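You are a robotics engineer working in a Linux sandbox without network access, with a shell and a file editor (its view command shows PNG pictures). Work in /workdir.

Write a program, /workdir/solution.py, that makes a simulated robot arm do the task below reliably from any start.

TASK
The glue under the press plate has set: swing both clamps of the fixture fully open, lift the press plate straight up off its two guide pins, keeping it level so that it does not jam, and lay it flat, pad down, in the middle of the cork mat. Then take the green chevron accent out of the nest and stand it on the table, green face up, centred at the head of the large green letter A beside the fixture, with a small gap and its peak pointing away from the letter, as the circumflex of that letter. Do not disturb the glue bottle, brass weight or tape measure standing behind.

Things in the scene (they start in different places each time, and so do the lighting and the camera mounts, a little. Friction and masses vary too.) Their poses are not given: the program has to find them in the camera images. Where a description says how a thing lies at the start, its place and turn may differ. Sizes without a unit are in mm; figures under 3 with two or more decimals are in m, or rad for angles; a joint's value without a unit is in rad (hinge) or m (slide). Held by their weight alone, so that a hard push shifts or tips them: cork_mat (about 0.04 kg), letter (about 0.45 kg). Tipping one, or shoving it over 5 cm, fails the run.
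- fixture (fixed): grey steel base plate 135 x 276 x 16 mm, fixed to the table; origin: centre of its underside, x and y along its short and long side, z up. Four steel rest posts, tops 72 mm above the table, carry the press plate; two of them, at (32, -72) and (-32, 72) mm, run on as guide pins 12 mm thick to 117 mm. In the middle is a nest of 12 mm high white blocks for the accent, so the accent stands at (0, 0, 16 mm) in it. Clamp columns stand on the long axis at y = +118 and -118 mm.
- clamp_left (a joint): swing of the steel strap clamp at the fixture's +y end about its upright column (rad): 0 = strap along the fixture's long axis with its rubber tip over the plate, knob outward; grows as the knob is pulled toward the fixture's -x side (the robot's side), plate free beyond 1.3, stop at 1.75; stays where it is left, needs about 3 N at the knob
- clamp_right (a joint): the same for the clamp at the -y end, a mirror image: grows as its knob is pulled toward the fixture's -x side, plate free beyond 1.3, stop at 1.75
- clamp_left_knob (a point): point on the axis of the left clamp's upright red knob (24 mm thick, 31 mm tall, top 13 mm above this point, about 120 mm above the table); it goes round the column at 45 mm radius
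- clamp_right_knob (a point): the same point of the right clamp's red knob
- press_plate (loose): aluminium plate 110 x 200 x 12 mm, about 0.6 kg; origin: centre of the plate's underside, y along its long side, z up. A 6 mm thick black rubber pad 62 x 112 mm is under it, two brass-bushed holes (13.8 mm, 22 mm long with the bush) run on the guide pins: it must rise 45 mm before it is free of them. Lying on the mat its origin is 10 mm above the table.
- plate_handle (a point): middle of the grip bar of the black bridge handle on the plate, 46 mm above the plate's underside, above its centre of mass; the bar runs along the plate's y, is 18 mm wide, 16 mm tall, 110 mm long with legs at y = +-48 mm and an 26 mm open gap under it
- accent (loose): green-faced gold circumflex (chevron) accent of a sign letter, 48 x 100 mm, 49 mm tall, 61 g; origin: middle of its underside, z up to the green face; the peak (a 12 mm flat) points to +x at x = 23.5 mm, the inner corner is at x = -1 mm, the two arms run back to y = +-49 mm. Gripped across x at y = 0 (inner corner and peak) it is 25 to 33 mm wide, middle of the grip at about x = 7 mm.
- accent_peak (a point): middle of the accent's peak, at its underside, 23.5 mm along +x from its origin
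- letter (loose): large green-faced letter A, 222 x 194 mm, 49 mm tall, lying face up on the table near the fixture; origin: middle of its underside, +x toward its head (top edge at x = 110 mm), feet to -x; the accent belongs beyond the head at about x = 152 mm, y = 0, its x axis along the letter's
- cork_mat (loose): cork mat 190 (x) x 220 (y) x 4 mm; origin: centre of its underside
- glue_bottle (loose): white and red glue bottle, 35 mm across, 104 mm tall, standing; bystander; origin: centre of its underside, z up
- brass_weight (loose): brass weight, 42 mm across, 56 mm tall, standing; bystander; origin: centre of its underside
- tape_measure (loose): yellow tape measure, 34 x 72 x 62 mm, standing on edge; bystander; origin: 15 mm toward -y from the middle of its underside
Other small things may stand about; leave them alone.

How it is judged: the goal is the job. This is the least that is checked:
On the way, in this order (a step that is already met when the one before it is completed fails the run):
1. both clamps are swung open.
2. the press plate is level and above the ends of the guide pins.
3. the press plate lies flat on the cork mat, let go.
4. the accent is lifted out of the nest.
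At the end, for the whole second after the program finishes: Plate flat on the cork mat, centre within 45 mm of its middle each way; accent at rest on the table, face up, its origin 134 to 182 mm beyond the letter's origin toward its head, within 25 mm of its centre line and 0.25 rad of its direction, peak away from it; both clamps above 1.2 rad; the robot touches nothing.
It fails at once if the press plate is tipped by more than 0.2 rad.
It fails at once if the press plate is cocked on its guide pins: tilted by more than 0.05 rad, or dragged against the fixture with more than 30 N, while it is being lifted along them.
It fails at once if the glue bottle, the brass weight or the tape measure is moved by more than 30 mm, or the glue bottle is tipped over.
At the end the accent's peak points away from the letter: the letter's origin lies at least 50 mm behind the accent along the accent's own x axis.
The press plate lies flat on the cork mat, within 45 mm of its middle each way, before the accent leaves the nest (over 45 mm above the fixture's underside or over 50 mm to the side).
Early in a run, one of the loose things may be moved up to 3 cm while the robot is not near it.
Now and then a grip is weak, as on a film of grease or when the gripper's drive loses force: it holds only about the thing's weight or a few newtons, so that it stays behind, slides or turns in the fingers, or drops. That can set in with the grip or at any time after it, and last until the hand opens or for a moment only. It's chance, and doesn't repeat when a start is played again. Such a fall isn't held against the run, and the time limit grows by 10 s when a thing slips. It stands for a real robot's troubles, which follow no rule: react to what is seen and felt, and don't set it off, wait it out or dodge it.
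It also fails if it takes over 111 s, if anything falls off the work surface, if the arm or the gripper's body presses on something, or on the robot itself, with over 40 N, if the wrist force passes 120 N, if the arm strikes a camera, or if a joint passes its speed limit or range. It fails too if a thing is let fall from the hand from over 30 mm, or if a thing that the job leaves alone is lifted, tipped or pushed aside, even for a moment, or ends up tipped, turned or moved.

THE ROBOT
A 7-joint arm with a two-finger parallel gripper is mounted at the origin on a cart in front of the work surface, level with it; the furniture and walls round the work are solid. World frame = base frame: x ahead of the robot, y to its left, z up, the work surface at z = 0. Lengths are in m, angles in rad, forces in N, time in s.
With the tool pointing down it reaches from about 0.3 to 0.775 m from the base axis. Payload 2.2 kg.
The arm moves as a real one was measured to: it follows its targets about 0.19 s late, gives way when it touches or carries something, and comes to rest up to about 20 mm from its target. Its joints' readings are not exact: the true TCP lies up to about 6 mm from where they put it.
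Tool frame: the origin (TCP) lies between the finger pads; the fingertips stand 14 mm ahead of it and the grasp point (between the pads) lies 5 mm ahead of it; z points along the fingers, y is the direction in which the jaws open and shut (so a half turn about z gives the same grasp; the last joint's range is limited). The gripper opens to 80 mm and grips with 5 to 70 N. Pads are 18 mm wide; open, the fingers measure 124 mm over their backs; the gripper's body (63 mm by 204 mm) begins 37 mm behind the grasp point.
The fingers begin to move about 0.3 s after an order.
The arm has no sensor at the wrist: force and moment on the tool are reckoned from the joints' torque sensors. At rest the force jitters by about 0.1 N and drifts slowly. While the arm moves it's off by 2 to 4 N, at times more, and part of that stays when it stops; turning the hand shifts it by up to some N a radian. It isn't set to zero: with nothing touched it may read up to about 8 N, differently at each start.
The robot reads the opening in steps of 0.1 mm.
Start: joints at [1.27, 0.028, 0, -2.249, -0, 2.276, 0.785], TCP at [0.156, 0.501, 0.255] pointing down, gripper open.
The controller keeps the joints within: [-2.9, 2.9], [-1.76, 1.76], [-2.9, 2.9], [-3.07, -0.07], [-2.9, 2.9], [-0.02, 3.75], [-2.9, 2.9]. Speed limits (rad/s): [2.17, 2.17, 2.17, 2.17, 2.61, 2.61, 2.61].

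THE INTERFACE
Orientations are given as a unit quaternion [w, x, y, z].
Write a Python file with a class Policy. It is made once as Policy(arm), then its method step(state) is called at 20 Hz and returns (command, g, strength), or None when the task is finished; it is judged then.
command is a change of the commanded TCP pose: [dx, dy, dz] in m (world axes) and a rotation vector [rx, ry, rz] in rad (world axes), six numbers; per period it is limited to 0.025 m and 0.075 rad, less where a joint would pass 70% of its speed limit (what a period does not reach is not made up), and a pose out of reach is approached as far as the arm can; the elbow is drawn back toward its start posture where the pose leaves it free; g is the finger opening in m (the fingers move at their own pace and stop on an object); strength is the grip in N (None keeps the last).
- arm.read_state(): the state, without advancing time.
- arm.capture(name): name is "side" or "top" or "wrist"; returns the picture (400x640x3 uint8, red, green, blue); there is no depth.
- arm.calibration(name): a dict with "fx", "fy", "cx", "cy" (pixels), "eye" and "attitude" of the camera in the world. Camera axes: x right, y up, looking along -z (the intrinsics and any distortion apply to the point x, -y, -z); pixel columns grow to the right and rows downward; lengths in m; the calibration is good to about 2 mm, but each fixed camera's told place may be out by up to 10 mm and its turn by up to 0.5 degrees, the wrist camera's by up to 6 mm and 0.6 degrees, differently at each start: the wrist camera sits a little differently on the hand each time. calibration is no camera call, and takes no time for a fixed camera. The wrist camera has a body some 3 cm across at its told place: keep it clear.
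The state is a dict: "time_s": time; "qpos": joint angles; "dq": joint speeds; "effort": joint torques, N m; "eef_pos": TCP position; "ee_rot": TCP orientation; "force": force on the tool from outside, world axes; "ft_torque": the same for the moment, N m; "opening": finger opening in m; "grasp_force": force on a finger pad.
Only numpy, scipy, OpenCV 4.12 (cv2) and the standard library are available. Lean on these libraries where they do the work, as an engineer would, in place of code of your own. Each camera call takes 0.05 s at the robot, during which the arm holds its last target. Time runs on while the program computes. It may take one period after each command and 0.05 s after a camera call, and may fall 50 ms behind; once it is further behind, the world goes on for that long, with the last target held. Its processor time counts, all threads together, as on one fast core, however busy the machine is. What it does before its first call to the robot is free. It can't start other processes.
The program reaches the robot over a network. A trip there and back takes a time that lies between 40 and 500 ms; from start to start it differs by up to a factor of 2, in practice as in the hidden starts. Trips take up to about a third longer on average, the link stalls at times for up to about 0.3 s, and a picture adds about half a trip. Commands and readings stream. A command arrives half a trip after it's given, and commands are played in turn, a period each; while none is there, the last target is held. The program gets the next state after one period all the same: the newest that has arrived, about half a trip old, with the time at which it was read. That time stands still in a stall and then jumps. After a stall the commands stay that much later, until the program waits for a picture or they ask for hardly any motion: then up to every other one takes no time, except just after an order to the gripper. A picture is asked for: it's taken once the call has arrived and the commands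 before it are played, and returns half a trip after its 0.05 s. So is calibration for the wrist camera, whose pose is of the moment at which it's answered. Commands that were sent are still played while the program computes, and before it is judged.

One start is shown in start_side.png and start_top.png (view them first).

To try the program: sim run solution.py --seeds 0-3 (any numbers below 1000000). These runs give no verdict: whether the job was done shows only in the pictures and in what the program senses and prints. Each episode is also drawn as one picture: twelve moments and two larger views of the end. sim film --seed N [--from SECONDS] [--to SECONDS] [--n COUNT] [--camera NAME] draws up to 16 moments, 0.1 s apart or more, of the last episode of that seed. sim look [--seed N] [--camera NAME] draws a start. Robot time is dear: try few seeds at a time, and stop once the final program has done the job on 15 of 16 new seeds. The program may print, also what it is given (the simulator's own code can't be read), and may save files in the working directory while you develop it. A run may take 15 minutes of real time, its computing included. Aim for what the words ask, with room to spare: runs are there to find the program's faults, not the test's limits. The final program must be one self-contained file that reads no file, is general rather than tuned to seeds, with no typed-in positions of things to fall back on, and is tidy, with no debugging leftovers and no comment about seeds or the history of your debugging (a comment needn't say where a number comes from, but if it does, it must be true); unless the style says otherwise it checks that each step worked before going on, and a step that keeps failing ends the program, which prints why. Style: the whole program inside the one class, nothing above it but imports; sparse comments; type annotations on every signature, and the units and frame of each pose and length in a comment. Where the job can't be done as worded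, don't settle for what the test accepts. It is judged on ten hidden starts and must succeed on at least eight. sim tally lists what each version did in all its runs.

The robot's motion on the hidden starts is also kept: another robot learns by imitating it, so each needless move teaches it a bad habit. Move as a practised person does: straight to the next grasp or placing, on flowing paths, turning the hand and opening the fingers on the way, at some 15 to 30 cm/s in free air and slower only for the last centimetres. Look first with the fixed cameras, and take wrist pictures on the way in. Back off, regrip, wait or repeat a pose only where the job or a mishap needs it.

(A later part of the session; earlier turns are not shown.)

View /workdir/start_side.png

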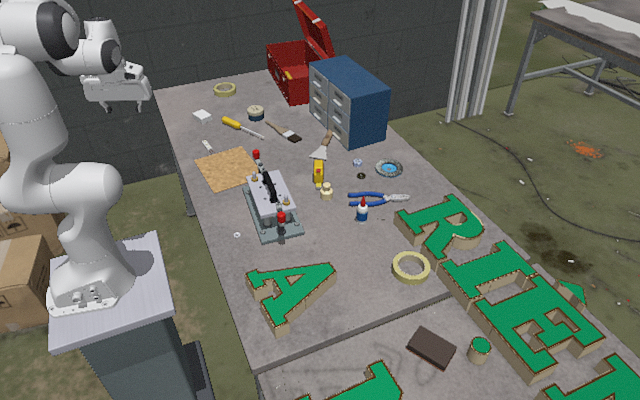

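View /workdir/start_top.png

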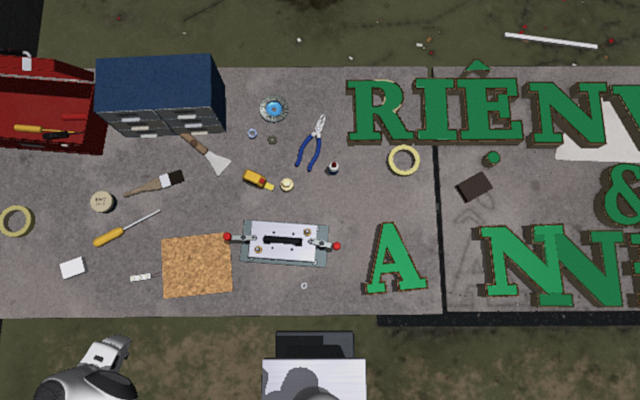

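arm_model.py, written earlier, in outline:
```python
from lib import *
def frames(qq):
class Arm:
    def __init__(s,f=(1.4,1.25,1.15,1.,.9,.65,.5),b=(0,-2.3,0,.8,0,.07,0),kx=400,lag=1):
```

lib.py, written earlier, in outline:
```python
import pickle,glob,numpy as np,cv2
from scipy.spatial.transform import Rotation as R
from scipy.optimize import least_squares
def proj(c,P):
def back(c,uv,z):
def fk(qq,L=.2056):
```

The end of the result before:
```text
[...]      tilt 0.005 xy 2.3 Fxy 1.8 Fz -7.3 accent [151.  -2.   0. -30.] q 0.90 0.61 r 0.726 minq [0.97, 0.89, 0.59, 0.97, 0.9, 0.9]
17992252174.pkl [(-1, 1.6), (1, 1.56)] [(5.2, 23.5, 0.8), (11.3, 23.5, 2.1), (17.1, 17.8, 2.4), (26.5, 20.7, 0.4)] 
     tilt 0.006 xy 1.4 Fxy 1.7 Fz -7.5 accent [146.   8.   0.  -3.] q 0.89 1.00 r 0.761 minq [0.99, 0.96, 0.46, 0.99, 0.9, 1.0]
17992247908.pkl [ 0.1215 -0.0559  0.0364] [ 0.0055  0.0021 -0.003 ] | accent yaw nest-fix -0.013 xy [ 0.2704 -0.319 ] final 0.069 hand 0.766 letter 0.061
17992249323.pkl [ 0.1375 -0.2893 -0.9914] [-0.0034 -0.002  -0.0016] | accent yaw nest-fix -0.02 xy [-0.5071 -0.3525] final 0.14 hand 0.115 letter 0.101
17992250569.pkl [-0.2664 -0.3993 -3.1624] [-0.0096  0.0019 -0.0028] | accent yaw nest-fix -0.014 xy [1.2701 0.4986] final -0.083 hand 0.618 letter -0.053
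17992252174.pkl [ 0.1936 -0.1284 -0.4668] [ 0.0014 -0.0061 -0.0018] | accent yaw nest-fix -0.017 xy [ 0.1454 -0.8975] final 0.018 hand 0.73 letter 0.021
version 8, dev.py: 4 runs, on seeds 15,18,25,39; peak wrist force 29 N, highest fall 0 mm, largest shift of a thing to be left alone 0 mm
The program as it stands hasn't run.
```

```bash
cd /workdir; cat > t.py <<'E'
from arm_model import *
for f in ('d/r_17992247908.pkl','d/r_17992249323.pkl'):
  D=pickle.load(open(f,'rb'));L=D['log'];n=len(L);c=fk(Q0)[0]+np.cumsum([l[2][0][:3] for l in L],0)
  for i in range(n-95,n-7,4):
    m=L[i+7][0];print(round(m['time_s'],2),'ref',L[i][1][:3],'cmd',c[i],np.hypot(*c[i,:2]).round(3),'meas',m['eef_pos'],q(m['ee_rot']).apply([0,0,1])[:2].round(3),m['qpos'][[1,2,3,5]],m['force'].round(),m['effort'][[1,3]].round())
  print()
E
python3 t.py; sim film --seed 39 --from 31 --to 36 --n 12 --camera side
```

```text
28.86 ref [0.6371 0.2799 0.189 ] cmd [0.6366 0.2828 0.1933] 0.697 meas [0.6244 0.27   0.1904] [ 0.014 -0.015] [ 0.5464  0.0734 -1.6705  2.2215] [ 1. -2. -0.] [-45.  23.]
29.06 ref [0.646 0.333 0.189] cmd [0.6458 0.3347 0.1928] 0.727 meas [0.6324 0.322  0.1901] [ 0.012 -0.017] [ 0.6408  0.0754 -1.5124  2.1538] [-0. -2. -0.] [-48.  24.]
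29.25 ref [0.654  0.3804 0.189 ] cmd [0.6542 0.3804 0.1923] 0.757 meas [0.6399 0.3675 0.1896] [ 0.01 -0.02] [ 0.7439  0.0754 -1.336   2.0761] [ 1. -2. -1.] [-51.  24.]
29.46 ref [0.6603 0.4179 0.189 ] cmd [0.6617 0.4153 0.1919] 0.781 meas [0.6479 0.4071 0.1888] [ 0.008 -0.024] [ 0.8664  0.0734 -1.1226  1.9797] [ 1. -4. -0.] [-53.  24.]
29.65 ref [0.6642 0.4413 0.1827] cmd [0.6654 0.437  0.1811] 0.796 meas [0.6547 0.4307 0.1828] [ 0.006 -0.031] [ 0.9841  0.0655 -0.927   1.8963] [-0. -2.  1.] [-56.  25.]
29.86 ref [0.6652 0.447  0.1589] cmd [0.6676 0.4448 0.1566] 0.802 meas [0.6604 0.4422 0.1574] [ 0.01  -0.029] [ 1.0867  0.0609 -0.8076  1.8845] [ 1. -4.  2.] [-70.  32.]
30.06 ref [0.6652 0.447  0.1254] cmd [0.6672 0.4482 0.1247] 0.804 meas [0.6633 0.4444 0.1245] [ 0.015 -0.023] [ 1.1484  0.0601 -0.7812  1.927 ] [ 2. -3.  3.] [-81.  39.]
30.26 ref [0.6652 0.447  0.0909] cmd [0.6711 0.451  0.0934] 0.809 meas [0.6676 0.447  0.0874] [ 0.026 -0.013] [ 1.2356  0.0572 -0.7202  1.9685] [ 4. -1.  2.] [-87.  44.]
30.46 ref [0.6652 0.447  0.0639] cmd [0.6723 0.452  0.0687] 0.81 meas [0.6689 0.4483 0.0537] [ 0.033 -0.008] [ 1.3272  0.0525 -0.6403  1.9886] [ 4. -3.  2.] [-86.  43.]
30.66 ref [0.6652 0.447  0.053 ] cmd [0.6724 0.452  0.0601] 0.81 meas [0.6718 0.4505 0.0506] [ 0.042 -0.004] [ 1.3782  0.0467 -0.5565  1.9664] [ 2. -4. 14.] [-86.  44.]
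30.86 ref [0.6652 0.447  0.047 ] cmd [0.6691 0.4496 0.0492] 0.806 meas [0.6715 0.4494 0.0502] [ 0.036 -0.01 ] [ 1.4265  0.0405 -0.4667  1.9169] [ 3. -4. 20.] [-86.  44.]
31.06 ref [0.6652 0.447  0.043 ] cmd [0.6698 0.4497 0.0481] 0.807 meas [0.6721 0.4487 0.0501] [ 0.04  -0.011] [ 1.4599  0.034  -0.4063  1.8927] [ 3. -4. 22.] [-86.  44.]
31.26 ref [0.6652 0.447  0.043 ] cmd [0.6715 0.4505 0.0467] 0.809 meas [0.6722 0.4477 0.0501] [ 0.041 -0.012] [ 1.48    0.0478 -0.3698  1.8762] [ 3. -4. 21.] [-86.  44.]
31.46 ref [0.6652 0.447  0.043 ] cmd [0.6704 0.4466 0.0487] 0.806 meas [0.6713 0.4464 0.0501] [ 0.032 -0.015] [ 1.4734  0.0514 -0.38    1.871 ] [ 2. -3. 20.] [-86.  43.]
31.66 ref [0.6652 0.447  0.043 ] cmd [0.6692 0.4454 0.049 ] 0.804 meas [0.6691 0.4452 0.0502] [ 0.02  -0.023] [ 1.451   0.0517 -0.4172  1.8708] [ 1. -4. 20.] [-87.  44.]
31.86 ref [0.6652 0.447  0.043 ] cmd [0.6691 0.4448 0.0491] 0.803 meas [0.6668 0.4444 0.0503] [ 0.009 -0.03 ] [ 1.4327  0.0513 -0.4476  1.8695] [-2. -4. 19.] [-88.  44.]
32.06 ref [0.6652 0.447  0.0482] cmd [0.6682 0.4443 0.0531] 0.802 meas [0.6667 0.4455 0.0503] [ 0.012 -0.028] [ 1.3964  0.0493 -0.5149  1.9045] [-1. -4. 15.] [-88.  44.]
32.26 ref [0.6652 0.447  0.0482] cmd [0.6683 0.445  0.0534] 0.803 meas [0.6659 0.4469 0.0437] [ 0.018 -0.018] [ 1.3635  0.0467 -0.5946  1.9619] [ 4. -1.  2.] [-87.  44.]
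32.46 ref [0.6652 0.447  0.0482] cmd [0.6693 0.4456 0.0535] 0.804 meas [0.6649 0.4465 0.0366] [ 0.021 -0.013] [ 1.3494  0.0439 -0.6403  1.9989] [ 5. -2.  3.] [-86.  42.]
32.66 ref [0.6652 0.447  0.0566] cmd [0.6693 0.4461 0.0686] 0.804 meas [0.6654 0.4468 0.0453] [ 0.022 -0.008] [ 1.3194  0.0408 -0.674   2.0063] [ 4. -2.  2.] [-86.  41.]
32.85 ref [0.6652 0.447  0.0858] cmd [0.6656 0.4441 0.1001] 0.8 meas [0.6656 0.4467 0.0735] [ 0.017 -0.011] [ 1.2595  0.0382 -0.7101  1.9769] [ 4. -3.  3.] [-86.  42.]
33.06 ref [0.6652 0.447  0.1209] cmd [0.6633 0.4434 0.1319] 0.798 meas [0.6645 0.4456 0.112 ] [ 0.01  -0.016] [ 1.184   0.0361 -0.7473  1.9302] [ 2. -3.  3.] [-87.  43.]

30.88 ref [0.6708 0.247  0.189 ] cmd [0.6696 0.2495 0.1934] 0.715 meas [0.6489 0.1917 0.1901] [ 0.012 -0.013] [ 0.5354  0.0565 -1.6891  2.2307] [-2.  3. -2.] [-46.  24.]
31.08 ref [0.6829 0.2977 0.189 ] cmd [0.6817 0.2986 0.1931] 0.744 meas [0.6591 0.2475 0.1913] [ 0.011 -0.016] [ 0.6198  0.0643 -1.5445  2.1671] [-3.  3. -1.] [-48.  24.]
31.28 ref [0.6928 0.3389 0.189 ] cmd [0.6918 0.3378 0.1927] 0.77 meas [0.6695 0.2981 0.1906] [ 0.009 -0.02 ] [ 0.7231  0.066  -1.369   2.0894] [-4.  3. -2.] [-51.  25.]
31.48 ref [0.699  0.3651 0.1827] cmd [0.6983 0.3606 0.1815] 0.786 meas [0.6797 0.337  0.1894] [ 0.005 -0.025] [ 0.8347  0.066  -1.1767  2.0028] [-5.  3. -2.] [-54.  25.]
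31.68 ref [0.7006 0.3716 0.1591] cmd [0.7017 0.3679 0.1568] 0.792 meas [0.6883 0.3606 0.1788] [ 0.004 -0.03 ] [ 0.9437  0.0617 -1.0097  1.9407] [-5.  4.  1.] [-57.  26.]
31.88 ref [0.7006 0.3716 0.126 ] cmd [0.6999 0.372  0.125 ] 0.793 meas [0.6932 0.3674 0.1512] [ 0.004 -0.032] [ 1.0211  0.0561 -0.9416  1.9495] [-3.  5. -1.] [-66.  31.]
32.08 ref [0.7006 0.3716 0.0917] cmd [0.705  0.3754 0.0936] 0.799 meas [0.6956 0.3693 0.1195] [ 0.009 -0.026] [ 1.075   0.056  -0.9276  1.9963] [-3.  5. -1.] [-68.  32.]
32.28 ref [0.7006 0.3716 0.0649] cmd [0.7076 0.3771 0.0691] 0.802 meas [0.6996 0.3712 0.0887] [ 0.018 -0.02 ] [ 1.1427  0.0542 -0.8861  2.0335] [-2.  3.  3.] [-85.  43.]
32.48 ref [0.7006 0.3716 0.0541] cmd [0.709  0.3776 0.0604] 0.803 meas [0.7042 0.3737 0.0541] [ 0.03  -0.012] [ 1.2362  0.0502 -0.8072  2.0624] [-3.  5. 10.] [-87.  44.]
32.67 ref [0.7006 0.3716 0.0481] cmd [0.7076 0.3768 0.0487] 0.802 meas [0.7081 0.376  0.0525] [ 0.036 -0.01 ] [ 1.2724  0.0453 -0.7457  2.0441] [-8. -3. 22.] [-87.  46.]
32.87 ref [0.7006 0.3716 0.0441] cmd [0.707  0.3763 0.0481] 0.801 meas [0.7094 0.3734 0.0524] [ 0.029 -0.017] [ 1.2919  0.0402 -0.7073  2.0156] [-8. -4. 28.] [-87.  46.]
33.08 ref [0.7006 0.3716 0.0441] cmd [0.7053 0.3751 0.0469] 0.799 meas [0.7103 0.3705 0.0525] [ 0.021 -0.025] [ 1.3116  0.0348 -0.6677  1.9848] [-6. -4. 27.] [-87.  46.]
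33.27 ref [0.7006 0.3716 0.0441] cmd [0.7051 0.3748 0.0467] 0.799 meas [0.7105 0.3681 0.0526] [ 0.013 -0.033] [ 1.3285  0.03   -0.6337  1.9573] [-5. -4. 27.] [-87.  46.]
33.48 ref [0.7006 0.3716 0.0441] cmd [0.7046 0.3746 0.0468] 0.798 meas [0.711  0.3668 0.0527] [ 0.011 -0.036] [ 1.3384  0.0256 -0.6146  1.9448] [-5. -4. 27.] [-87.  46.]
33.68 ref [0.7006 0.3716 0.0441] cmd [0.703  0.3738 0.0475] 0.796 meas [0.7118 0.3664 0.0527] [ 0.014 -0.035] [ 1.3337  0.0217 -0.6242  1.954 ] [-5. -4. 26.] [-87.  45.]
33.88 ref [0.7006 0.3716 0.0507] cmd [0.7028 0.3734 0.0611] 0.796 meas [0.7126 0.3664 0.0526] [ 0.023 -0.029] [ 1.3114  0.0182 -0.6681  1.9862] [-4. -5. 24.] [-87.  45.]
34.08 ref [0.7006 0.3716 0.0507] cmd [0.7016 0.3725 0.0559] 0.794 meas [0.7127 0.3677 0.0526] [ 0.032 -0.019] [ 1.2893  0.0165 -0.7121  2.021 ] [-1. -2. 17.] [-87.  45.]
34.27 ref [0.7006 0.3716 0.0507] cmd [0.7022 0.3725 0.0563] 0.795 meas [0.7103 0.3699 0.0471] [ 0.033 -0.009] [ 1.281   0.0161 -0.7426  2.048 ] [-0.  4.  2.] [-88.  44.]
34.48 ref [0.7006 0.3716 0.0507] cmd [0.704  0.3733 0.0557] 0.797 meas [0.7056 0.3731 0.0371] [ 0.027 -0.007] [ 1.2877  0.0161 -0.7555  2.0637] [-1.  4.  3.] [-87.  43.]
34.68 ref [0.7006 0.3716 0.0589] cmd [0.6994 0.3729 0.0712] 0.793 meas [0.7057 0.3736 0.0386] [ 0.019 -0.009] [ 1.3027  0.0159 -0.7217  2.0371] [-1.  3.  2.] [-87.  43.]
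34.88 ref [0.7006 0.3716 0.0873] cmd [0.6962 0.3716 0.1014] 0.789 meas [0.7056 0.3746 0.0494] [ 0.017 -0.009] [ 1.2797  0.0156 -0.7359  2.0267] [-1.  2.  1.] [-88.  42.]
35.08 ref [0.7006 0.3716 0.1216] cmd [0.6938 0.3703 0.1332] 0.786 meas [0.7056 0.376  0.0814] [ 0.017 -0.009] [ 1.2117  0.0151 -0.7781  2.0009] [-2.  2.  1.] [-89.  44.]

picture: /workdir/pics/part_1_39.png
```

View /workdir/pics/part_1_39.png

```bash
cd /workdir; cat > t.py <<'E'
from lib import *
np.set_printoptions(precision=2)
for f in ('d/r_17992247908.pkl','d/r_17992244166.pkl'):
  L=pickle.load(open(f,'rb'))['log'];n=len(L)
  for i in range(n-84,n-20,3):
    m=L[i][0];print(round(m['time_s'],2),np.hypot(*m['eef_pos'][:2]).round(3),m['eef_pos'][2].round(3),m['qpos'],m['effort'].round(1),m['force'].round(),m['ft_torque'].round(1))
  print()
for f in sorted(glob.glob('d/r_*')):
  L=pickle.load(open(f,'rb'))['log'];E=np.array([l[0]['effort'] for l in L]);Q=np.array([l[0]['qpos'] for l in L]);r=np.array([np.hypot(*l[0]['eef_pos'][:2]) for l in L])
  k=np.argmax(E[:,1]<-63)
  print(f,'rmax',r.max().round(3),'q2max',Q[:,1].max().round(2),'q4max',Q[:,3].max().round(2),'tau2',E[:,1].min().round(),'onset',(r[k].round(3),Q[k],L[k][0]['eef_pos']) if k else '')
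E
python3 t.py
```

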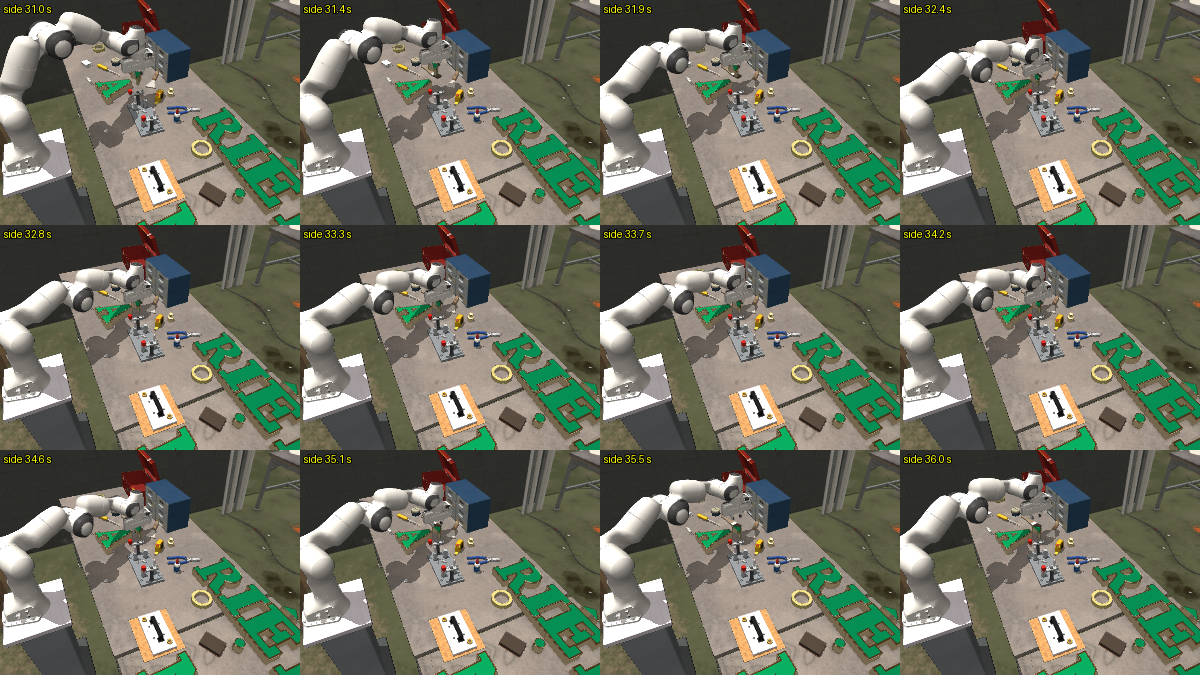

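```text
29.06 0.71 0.19 [ 0.42  0.64  0.08 -1.51 -0.08  2.15 -1.04] [  1.2 -47.9   3.   23.6  -0.5   1.6   0.5] [-0. -2. -0.] [ 0.3 -0.1 -0.1]
29.21 0.732 0.19 [ 0.46  0.72  0.08 -1.38 -0.08  2.09 -1.01] [  1.6 -50.3   2.9  23.9  -0.8   1.7   0.4] [ 1. -2. -1.] [ 0.4  0.1 -0.2]
29.36 0.753 0.189 [ 0.5   0.81  0.08 -1.23 -0.09  2.03 -0.99] [  2.6 -53.5   3.   24.9  -0.9   1.9   0.3] [ 2. -4. -2.] [ 0.5  0.3 -0.3]
29.51 0.771 0.188 [ 0.53  0.9   0.07 -1.07 -0.09  1.96 -0.98] [ -0.3 -53.3   0.6  24.1  -0.8   1.6   0.5] [ 1. -3.  0.] [ 0.5  0.  -0.2]
29.65 0.784 0.183 [ 0.55  0.98  0.07 -0.93 -0.09  1.9  -0.97] [ -1.4 -56.2   0.3  25.1  -0.3   2.    0.6] [-0. -2.  1.] [ 0.4 -0.2 -0.1]
29.81 0.793 0.165 [ 0.57  1.07  0.06 -0.82 -0.09  1.88 -0.97] [  1.7 -65.3   2.   29.3   0.2   4.4   0.3] [ 1. -4.  2.] [ 0.7 -0.  -0.2]
29.96 0.797 0.141 [ 0.57  1.12  0.06 -0.79 -0.09  1.9  -0.97] [  2.3 -72.9   2.5  33.7   0.7   6.4   0.4] [ 1. -3.  2.] [ 0.6 -0.2 -0.1]
30.11 0.8 0.116 [ 0.57  1.17  0.06 -0.77 -0.09  1.94 -0.97] [  1.4 -86.1   2.2  43.9   0.8   9.7   0.4] [ 3. -2.  3.] [ 0.5 -0.3 -0. ]
30.26 0.803 0.087 [ 0.57  1.24  0.06 -0.72 -0.09  1.97 -0.97] [  1.3 -87.4   2.1  44.2   0.9   9.6   0.1] [ 4. -1.  2.] [ 0.5 -0.2 -0. ]
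30.41 0.805 0.06 [ 0.57  1.31  0.05 -0.66 -0.08  1.99 -0.97] [  1.4 -86.5   1.9  43.5   0.8   8.8  -0.2] [ 3. -2.  2.] [ 0.6 -0.3 -0. ]
30.55 0.807 0.051 [ 0.58  1.35  0.05 -0.6  -0.08  1.98 -0.97] [  1.7 -85.9   1.9  43.8   0.7   9.9  -0.4] [ 3. -5. 10.] [ 0.5  0.1 -0. ]
30.71 0.809 0.05 [ 0.58  1.39  0.05 -0.54 -0.08  1.96 -0.97] [  1.9 -86.4   1.9  45.    0.9  10.3  -0.6] [ 2. -4. 17.] [ 0.3  0.3 -0. ]
30.86 0.808 0.05 [ 0.58  1.43  0.04 -0.47 -0.07  1.92 -0.97] [  2.  -86.1   1.8  44.    0.9  10.4  -0.6] [ 3. -4. 20.] [ 0.2  0.1 -0. ]
31.0 0.808 0.05 [ 0.59  1.45  0.04 -0.42 -0.07  1.9  -0.97] [  2.1 -86.    1.7  43.8   1.   10.4  -0.6] [ 3. -4. 21.] [-0.   0.1 -0. ]
31.16 0.808 0.05 [ 0.59  1.47  0.04 -0.39 -0.07  1.88 -0.97] [  0.9 -86.3   3.8  44.5  -0.3  10.6  -0.2] [ 4. -5. 23.] [-0.5 -0.2 -0. ]
31.31 0.807 0.05 [ 0.58  1.48  0.05 -0.37 -0.09  1.87 -0.97] [  0.6 -86.5   3.1  43.6  -0.4  10.3  -0.1] [ 4. -4. 20.] [-0.1 -0.2 -0. ]
31.46 0.806 0.05 [ 0.58  1.47  0.05 -0.38 -0.09  1.87 -0.97] [ -0.1 -86.2   2.6  43.2   0.3  10.1  -0.1] [ 2. -3. 20.] [ 0.  -0.1  0. ]
31.61 0.804 0.05 [ 0.58  1.46  0.05 -0.41 -0.09  1.87 -0.97] [ -0.2 -86.3   2.5  43.7   0.6  10.5  -0.3] [ 0. -4. 21.] [-0.2  0.3  0. ]
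31.76 0.802 0.05 [ 0.58  1.44  0.05 -0.43 -0.09  1.87 -0.97] [  0.2 -87.4   2.4  44.3   0.7  10.7  -0.6] [-1. -4. 20.] [-0.1  0.6 -0. ]
31.91 0.801 0.05 [ 0.58  1.43  0.05 -0.46 -0.08  1.87 -0.98] [ -0.1 -87.8   2.3  43.8   1.   10.9  -0.6] [-2. -4. 17.] [-0.2  0.7 -0. ]
32.06 0.802 0.05 [ 0.58  1.4   0.05 -0.51 -0.08  1.9  -0.98] [ -0.8 -87.8   2.   44.3   1.   10.9  -0.6] [-1. -4. 15.] [-0.1  0.4  0. ]
32.21 0.802 0.047 [ 0.58  1.37  0.05 -0.58 -0.08  1.95 -0.98] [ -0.6 -87.3   1.9  44.    0.9  10.1  -0.6] [ 3. -1.  3.] [ 0.6 -0.5  0.1]

29.1 0.697 0.19 [-0.11  0.6  -0.07 -1.58  0.02  2.18 -0.97] [  0.9 -47.2   1.   23.5   1.5   1.7  -0.4] [-1. -3.  0.] [-0.2  0.1  0.3]
29.24 0.714 0.19 [-0.16  0.66 -0.07 -1.48  0.03  2.14 -1.04] [  1.9 -49.4   2.   24.3   1.5   1.7  -0.2] [-2. -4. -1.] [-0.1 -0.   0.3]
29.4 0.732 0.189 [-0.2   0.72 -0.07 -1.37  0.03  2.09 -1.1 ] [  1.9 -50.2   2.6  23.6   1.8   1.7  -0.1] [-1. -4.  1.] [-0.3  0.2  0.3]
29.54 0.746 0.188 [-0.23  0.78 -0.07 -1.28  0.03  2.05 -1.14] [  2.7 -52.1   3.2  24.2   1.5   1.8  -0.3] [-1. -3. -0.] [-0.1  0.   0.2]
29.7 0.757 0.18 [-0.26  0.84 -0.07 -1.19  0.03  2.03 -1.17] [  3.9 -54.4   3.7  25.1   1.2   2.3  -0.4] [-1. -4.  1.] [-0.1 -0.   0.2]
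29.84 0.762 0.163 [-0.26  0.88 -0.06 -1.16  0.03  2.03 -1.18] [  2.8 -56.3   2.9  25.5   1.    3.7  -0.2] [-1. -4.  1.] [-0.2  0.1  0.4]
30.0 0.764 0.14 [-0.27  0.92 -0.06 -1.15  0.03  2.06 -1.18] [  1.  -55.    1.6  23.7   0.4   3.1   0.1] [ 0. -4. -1.] [ 0.  -0.1  0.5]
30.15 0.766 0.115 [-0.27  0.96 -0.06 -1.15  0.03  2.11 -1.18] [  1.5 -55.9   2.   25.2   0.4   3.4   0.1] [-1. -4. -0.] [-0.1  0.1  0.4]
30.3 0.767 0.092 [-0.27  1.   -0.06 -1.14  0.03  2.14 -1.18] [  1.9 -64.4   2.1  30.3   0.5   5.3   0.2] [-1. -4.  0.] [-0.1  0.   0.4]
30.45 0.771 0.072 [-0.27  1.05 -0.06 -1.1   0.03  2.16 -1.18] [  2.3 -72.9   2.   34.5   0.5   6.7   0.3] [-1. -5.  1.] [-0.1  0.   0.4]
30.6 0.775 0.056 [-0.27  1.09 -0.06 -1.07  0.03  2.18 -1.18] [  2.8 -87.1   1.8  44.8   0.5  10.1   0.4] [ 0. -5.  3.] [-0.1  0.   0.6]
30.75 0.779 0.051 [-0.27  1.12 -0.06 -1.03  0.03  2.17 -1.18] [  2.5 -87.3   1.4  46.2   0.4  11.4   0.4] [-4. -2. 17.] [0.4 1.2 0.5]
30.89 0.781 0.051 [-0.28  1.14 -0.06 -1.    0.03  2.15 -1.18] [  2.8 -86.9   1.8  46.4   0.4  11.8   0.3] [-6. -2. 23.] [0.4 1.5 0.6]
31.04 0.782 0.051 [-0.28  1.15 -0.05 -0.98  0.03  2.14 -1.18] [  3.  -87.3   1.9  46.3   0.2  11.7   0.3] [-6. -3. 22.] [0.5 1.3 0.6]
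31.2 0.783 0.051 [-0.28  1.16 -0.05 -0.96  0.03  2.12 -1.18] [  3.2 -87.1   2.1  46.1   0.3  11.5   0.4] [-6. -3. 24.] [0.4 1.3 0.6]
31.34 0.782 0.051 [-0.28  1.16 -0.05 -0.95  0.03  2.11 -1.18] [  3.3 -86.9   2.2  45.8   0.4  11.5   0.5] [-6. -3. 24.] [0.5 1.3 0.7]
31.5 0.782 0.051 [-0.28  1.16 -0.05 -0.95  0.03  2.11 -1.18] [  3.3 -87.1   2.2  45.9   0.3  11.5   0.4] [-6. -3. 24.] [0.5 1.3 0.7]
31.64 0.782 0.051 [-0.28  1.16 -0.05 -0.95  0.03  2.11 -1.18] [  3.  -86.9   2.1  45.6   0.3  11.6   0.5] [-6. -3. 24.] [0.5 1.4 0.7]
31.8 0.782 0.051 [-0.28  1.16 -0.04 -0.96  0.03  2.11 -1.18] [  2.8 -87.    1.9  45.8   0.2  11.8   0.4] [-6. -3. 24.] [0.5 1.4 0.7]
31.95 0.781 0.051 [-0.28  1.15 -0.04 -0.97  0.03  2.13 -1.18] [  2.7 -87.    1.9  45.9   0.2  11.7   0.5] [-6. -3. 24.] [0.5 1.3 0.7]
32.1 0.781 0.051 [-0.28  1.14 -0.04 -1.    0.02  2.15 -1.18] [  2.6 -87.    1.8  45.6   0.1  11.2   0.4] [-3. -4. 18.] [0.2 0.8 0.6]
32.25 0.779 0.05 [-0.28  1.13 -0.04 -1.01  0.02  2.16 -1.18] [  2.7 -87.1   2.   45.3   0.   10.9   0.2] [-0. -5.  6.] [-0.1  0.   0.5]

d/r_17992222694.pkl rmax 0.589 q2max 0.54 q4max -2.08 tau2 -45.0 onset 
d/r_17992229018.pkl rmax 0.766 q2max 1.07 q4max -1.14 tau2 -65.0 onset (np.float64(0.754), array([ 0.36,  0.99,  0.03, -1.23, -0.03,  2.23,  2.01]), array([0.7 , 0.28, 0.07]))
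d/r_17992230550.pkl rmax 0.573 q2max 0.38 q4max -2.13 tau2 -48.0 onset 
d/r_17992236044.pkl rmax 0.737 q2max 0.94 q4max -1.37 tau2 -60.0 onset 
d/r_17992236047.pkl rmax 0.683 q2max 0.78 q4max -1.66 tau2 -56.0 onset 
d/r_17992236138.pkl rmax 0.672 q2max 0.75 q4max -1.72 tau2 -56.0 onset 
d/r_17992236165.pkl rmax 0.753 q2max 1.0 q4max -1.25 tau2 -63.0 onset (np.float64(0.746), array([ 0.44,  0.95,  0.05, -1.29, -0.05,  2.24, -0.31]), array([0.67, 0.34, 0.07]))
d/r_17992239316.pkl rmax 0.753 q2max 0.99 q4max -1.26 tau2 -62.0 onset 
d/r_17992241388.pkl rmax 0.735 q2max 0.93 q4max -1.39 tau2 -58.0 onset 
d/r_17992242939.pkl rmax 0.705 q2max 0.84 q4max -1.56 tau2 -57.0 onset 
d/r_17992244166.pkl rmax 0.783 q2max 1.16 q4max -0.95 tau2 -88.0 onset (np.float64(0.767), array([-0.27,  1.  , -0.06, -1.14,  0.03,  2.14, -1.18]), array([ 0.73, -0.24,  0.09]))
d/r_17992247908.pkl rmax 0.809 q2max 1.48 q4max -0.37 tau2 -88.0 onset (np.float64(0.793), array([ 0.57,  1.07,  0.06, -0.82, -0.09,  1.88, -0.97]), array([0.66, 0.44, 0.17]))
d/r_17992249323.pkl rmax 0.802 q2max 1.34 q4max -0.61 tau2 -89.0 onset (np.float64(0.785), array([ 0.46,  1.02,  0.06, -0.94, -0.08,  1.95, -0.42]), array([0.69, 0.37, 0.15]))
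d/r_17992250569.pkl rmax 0.735 q2max 0.93 q4max -1.39 tau2 -57.0 onset 
d/r_17992252174.pkl rmax 0.752 q2max 0.99 q4max -1.27 tau2 -62.0 onset
```

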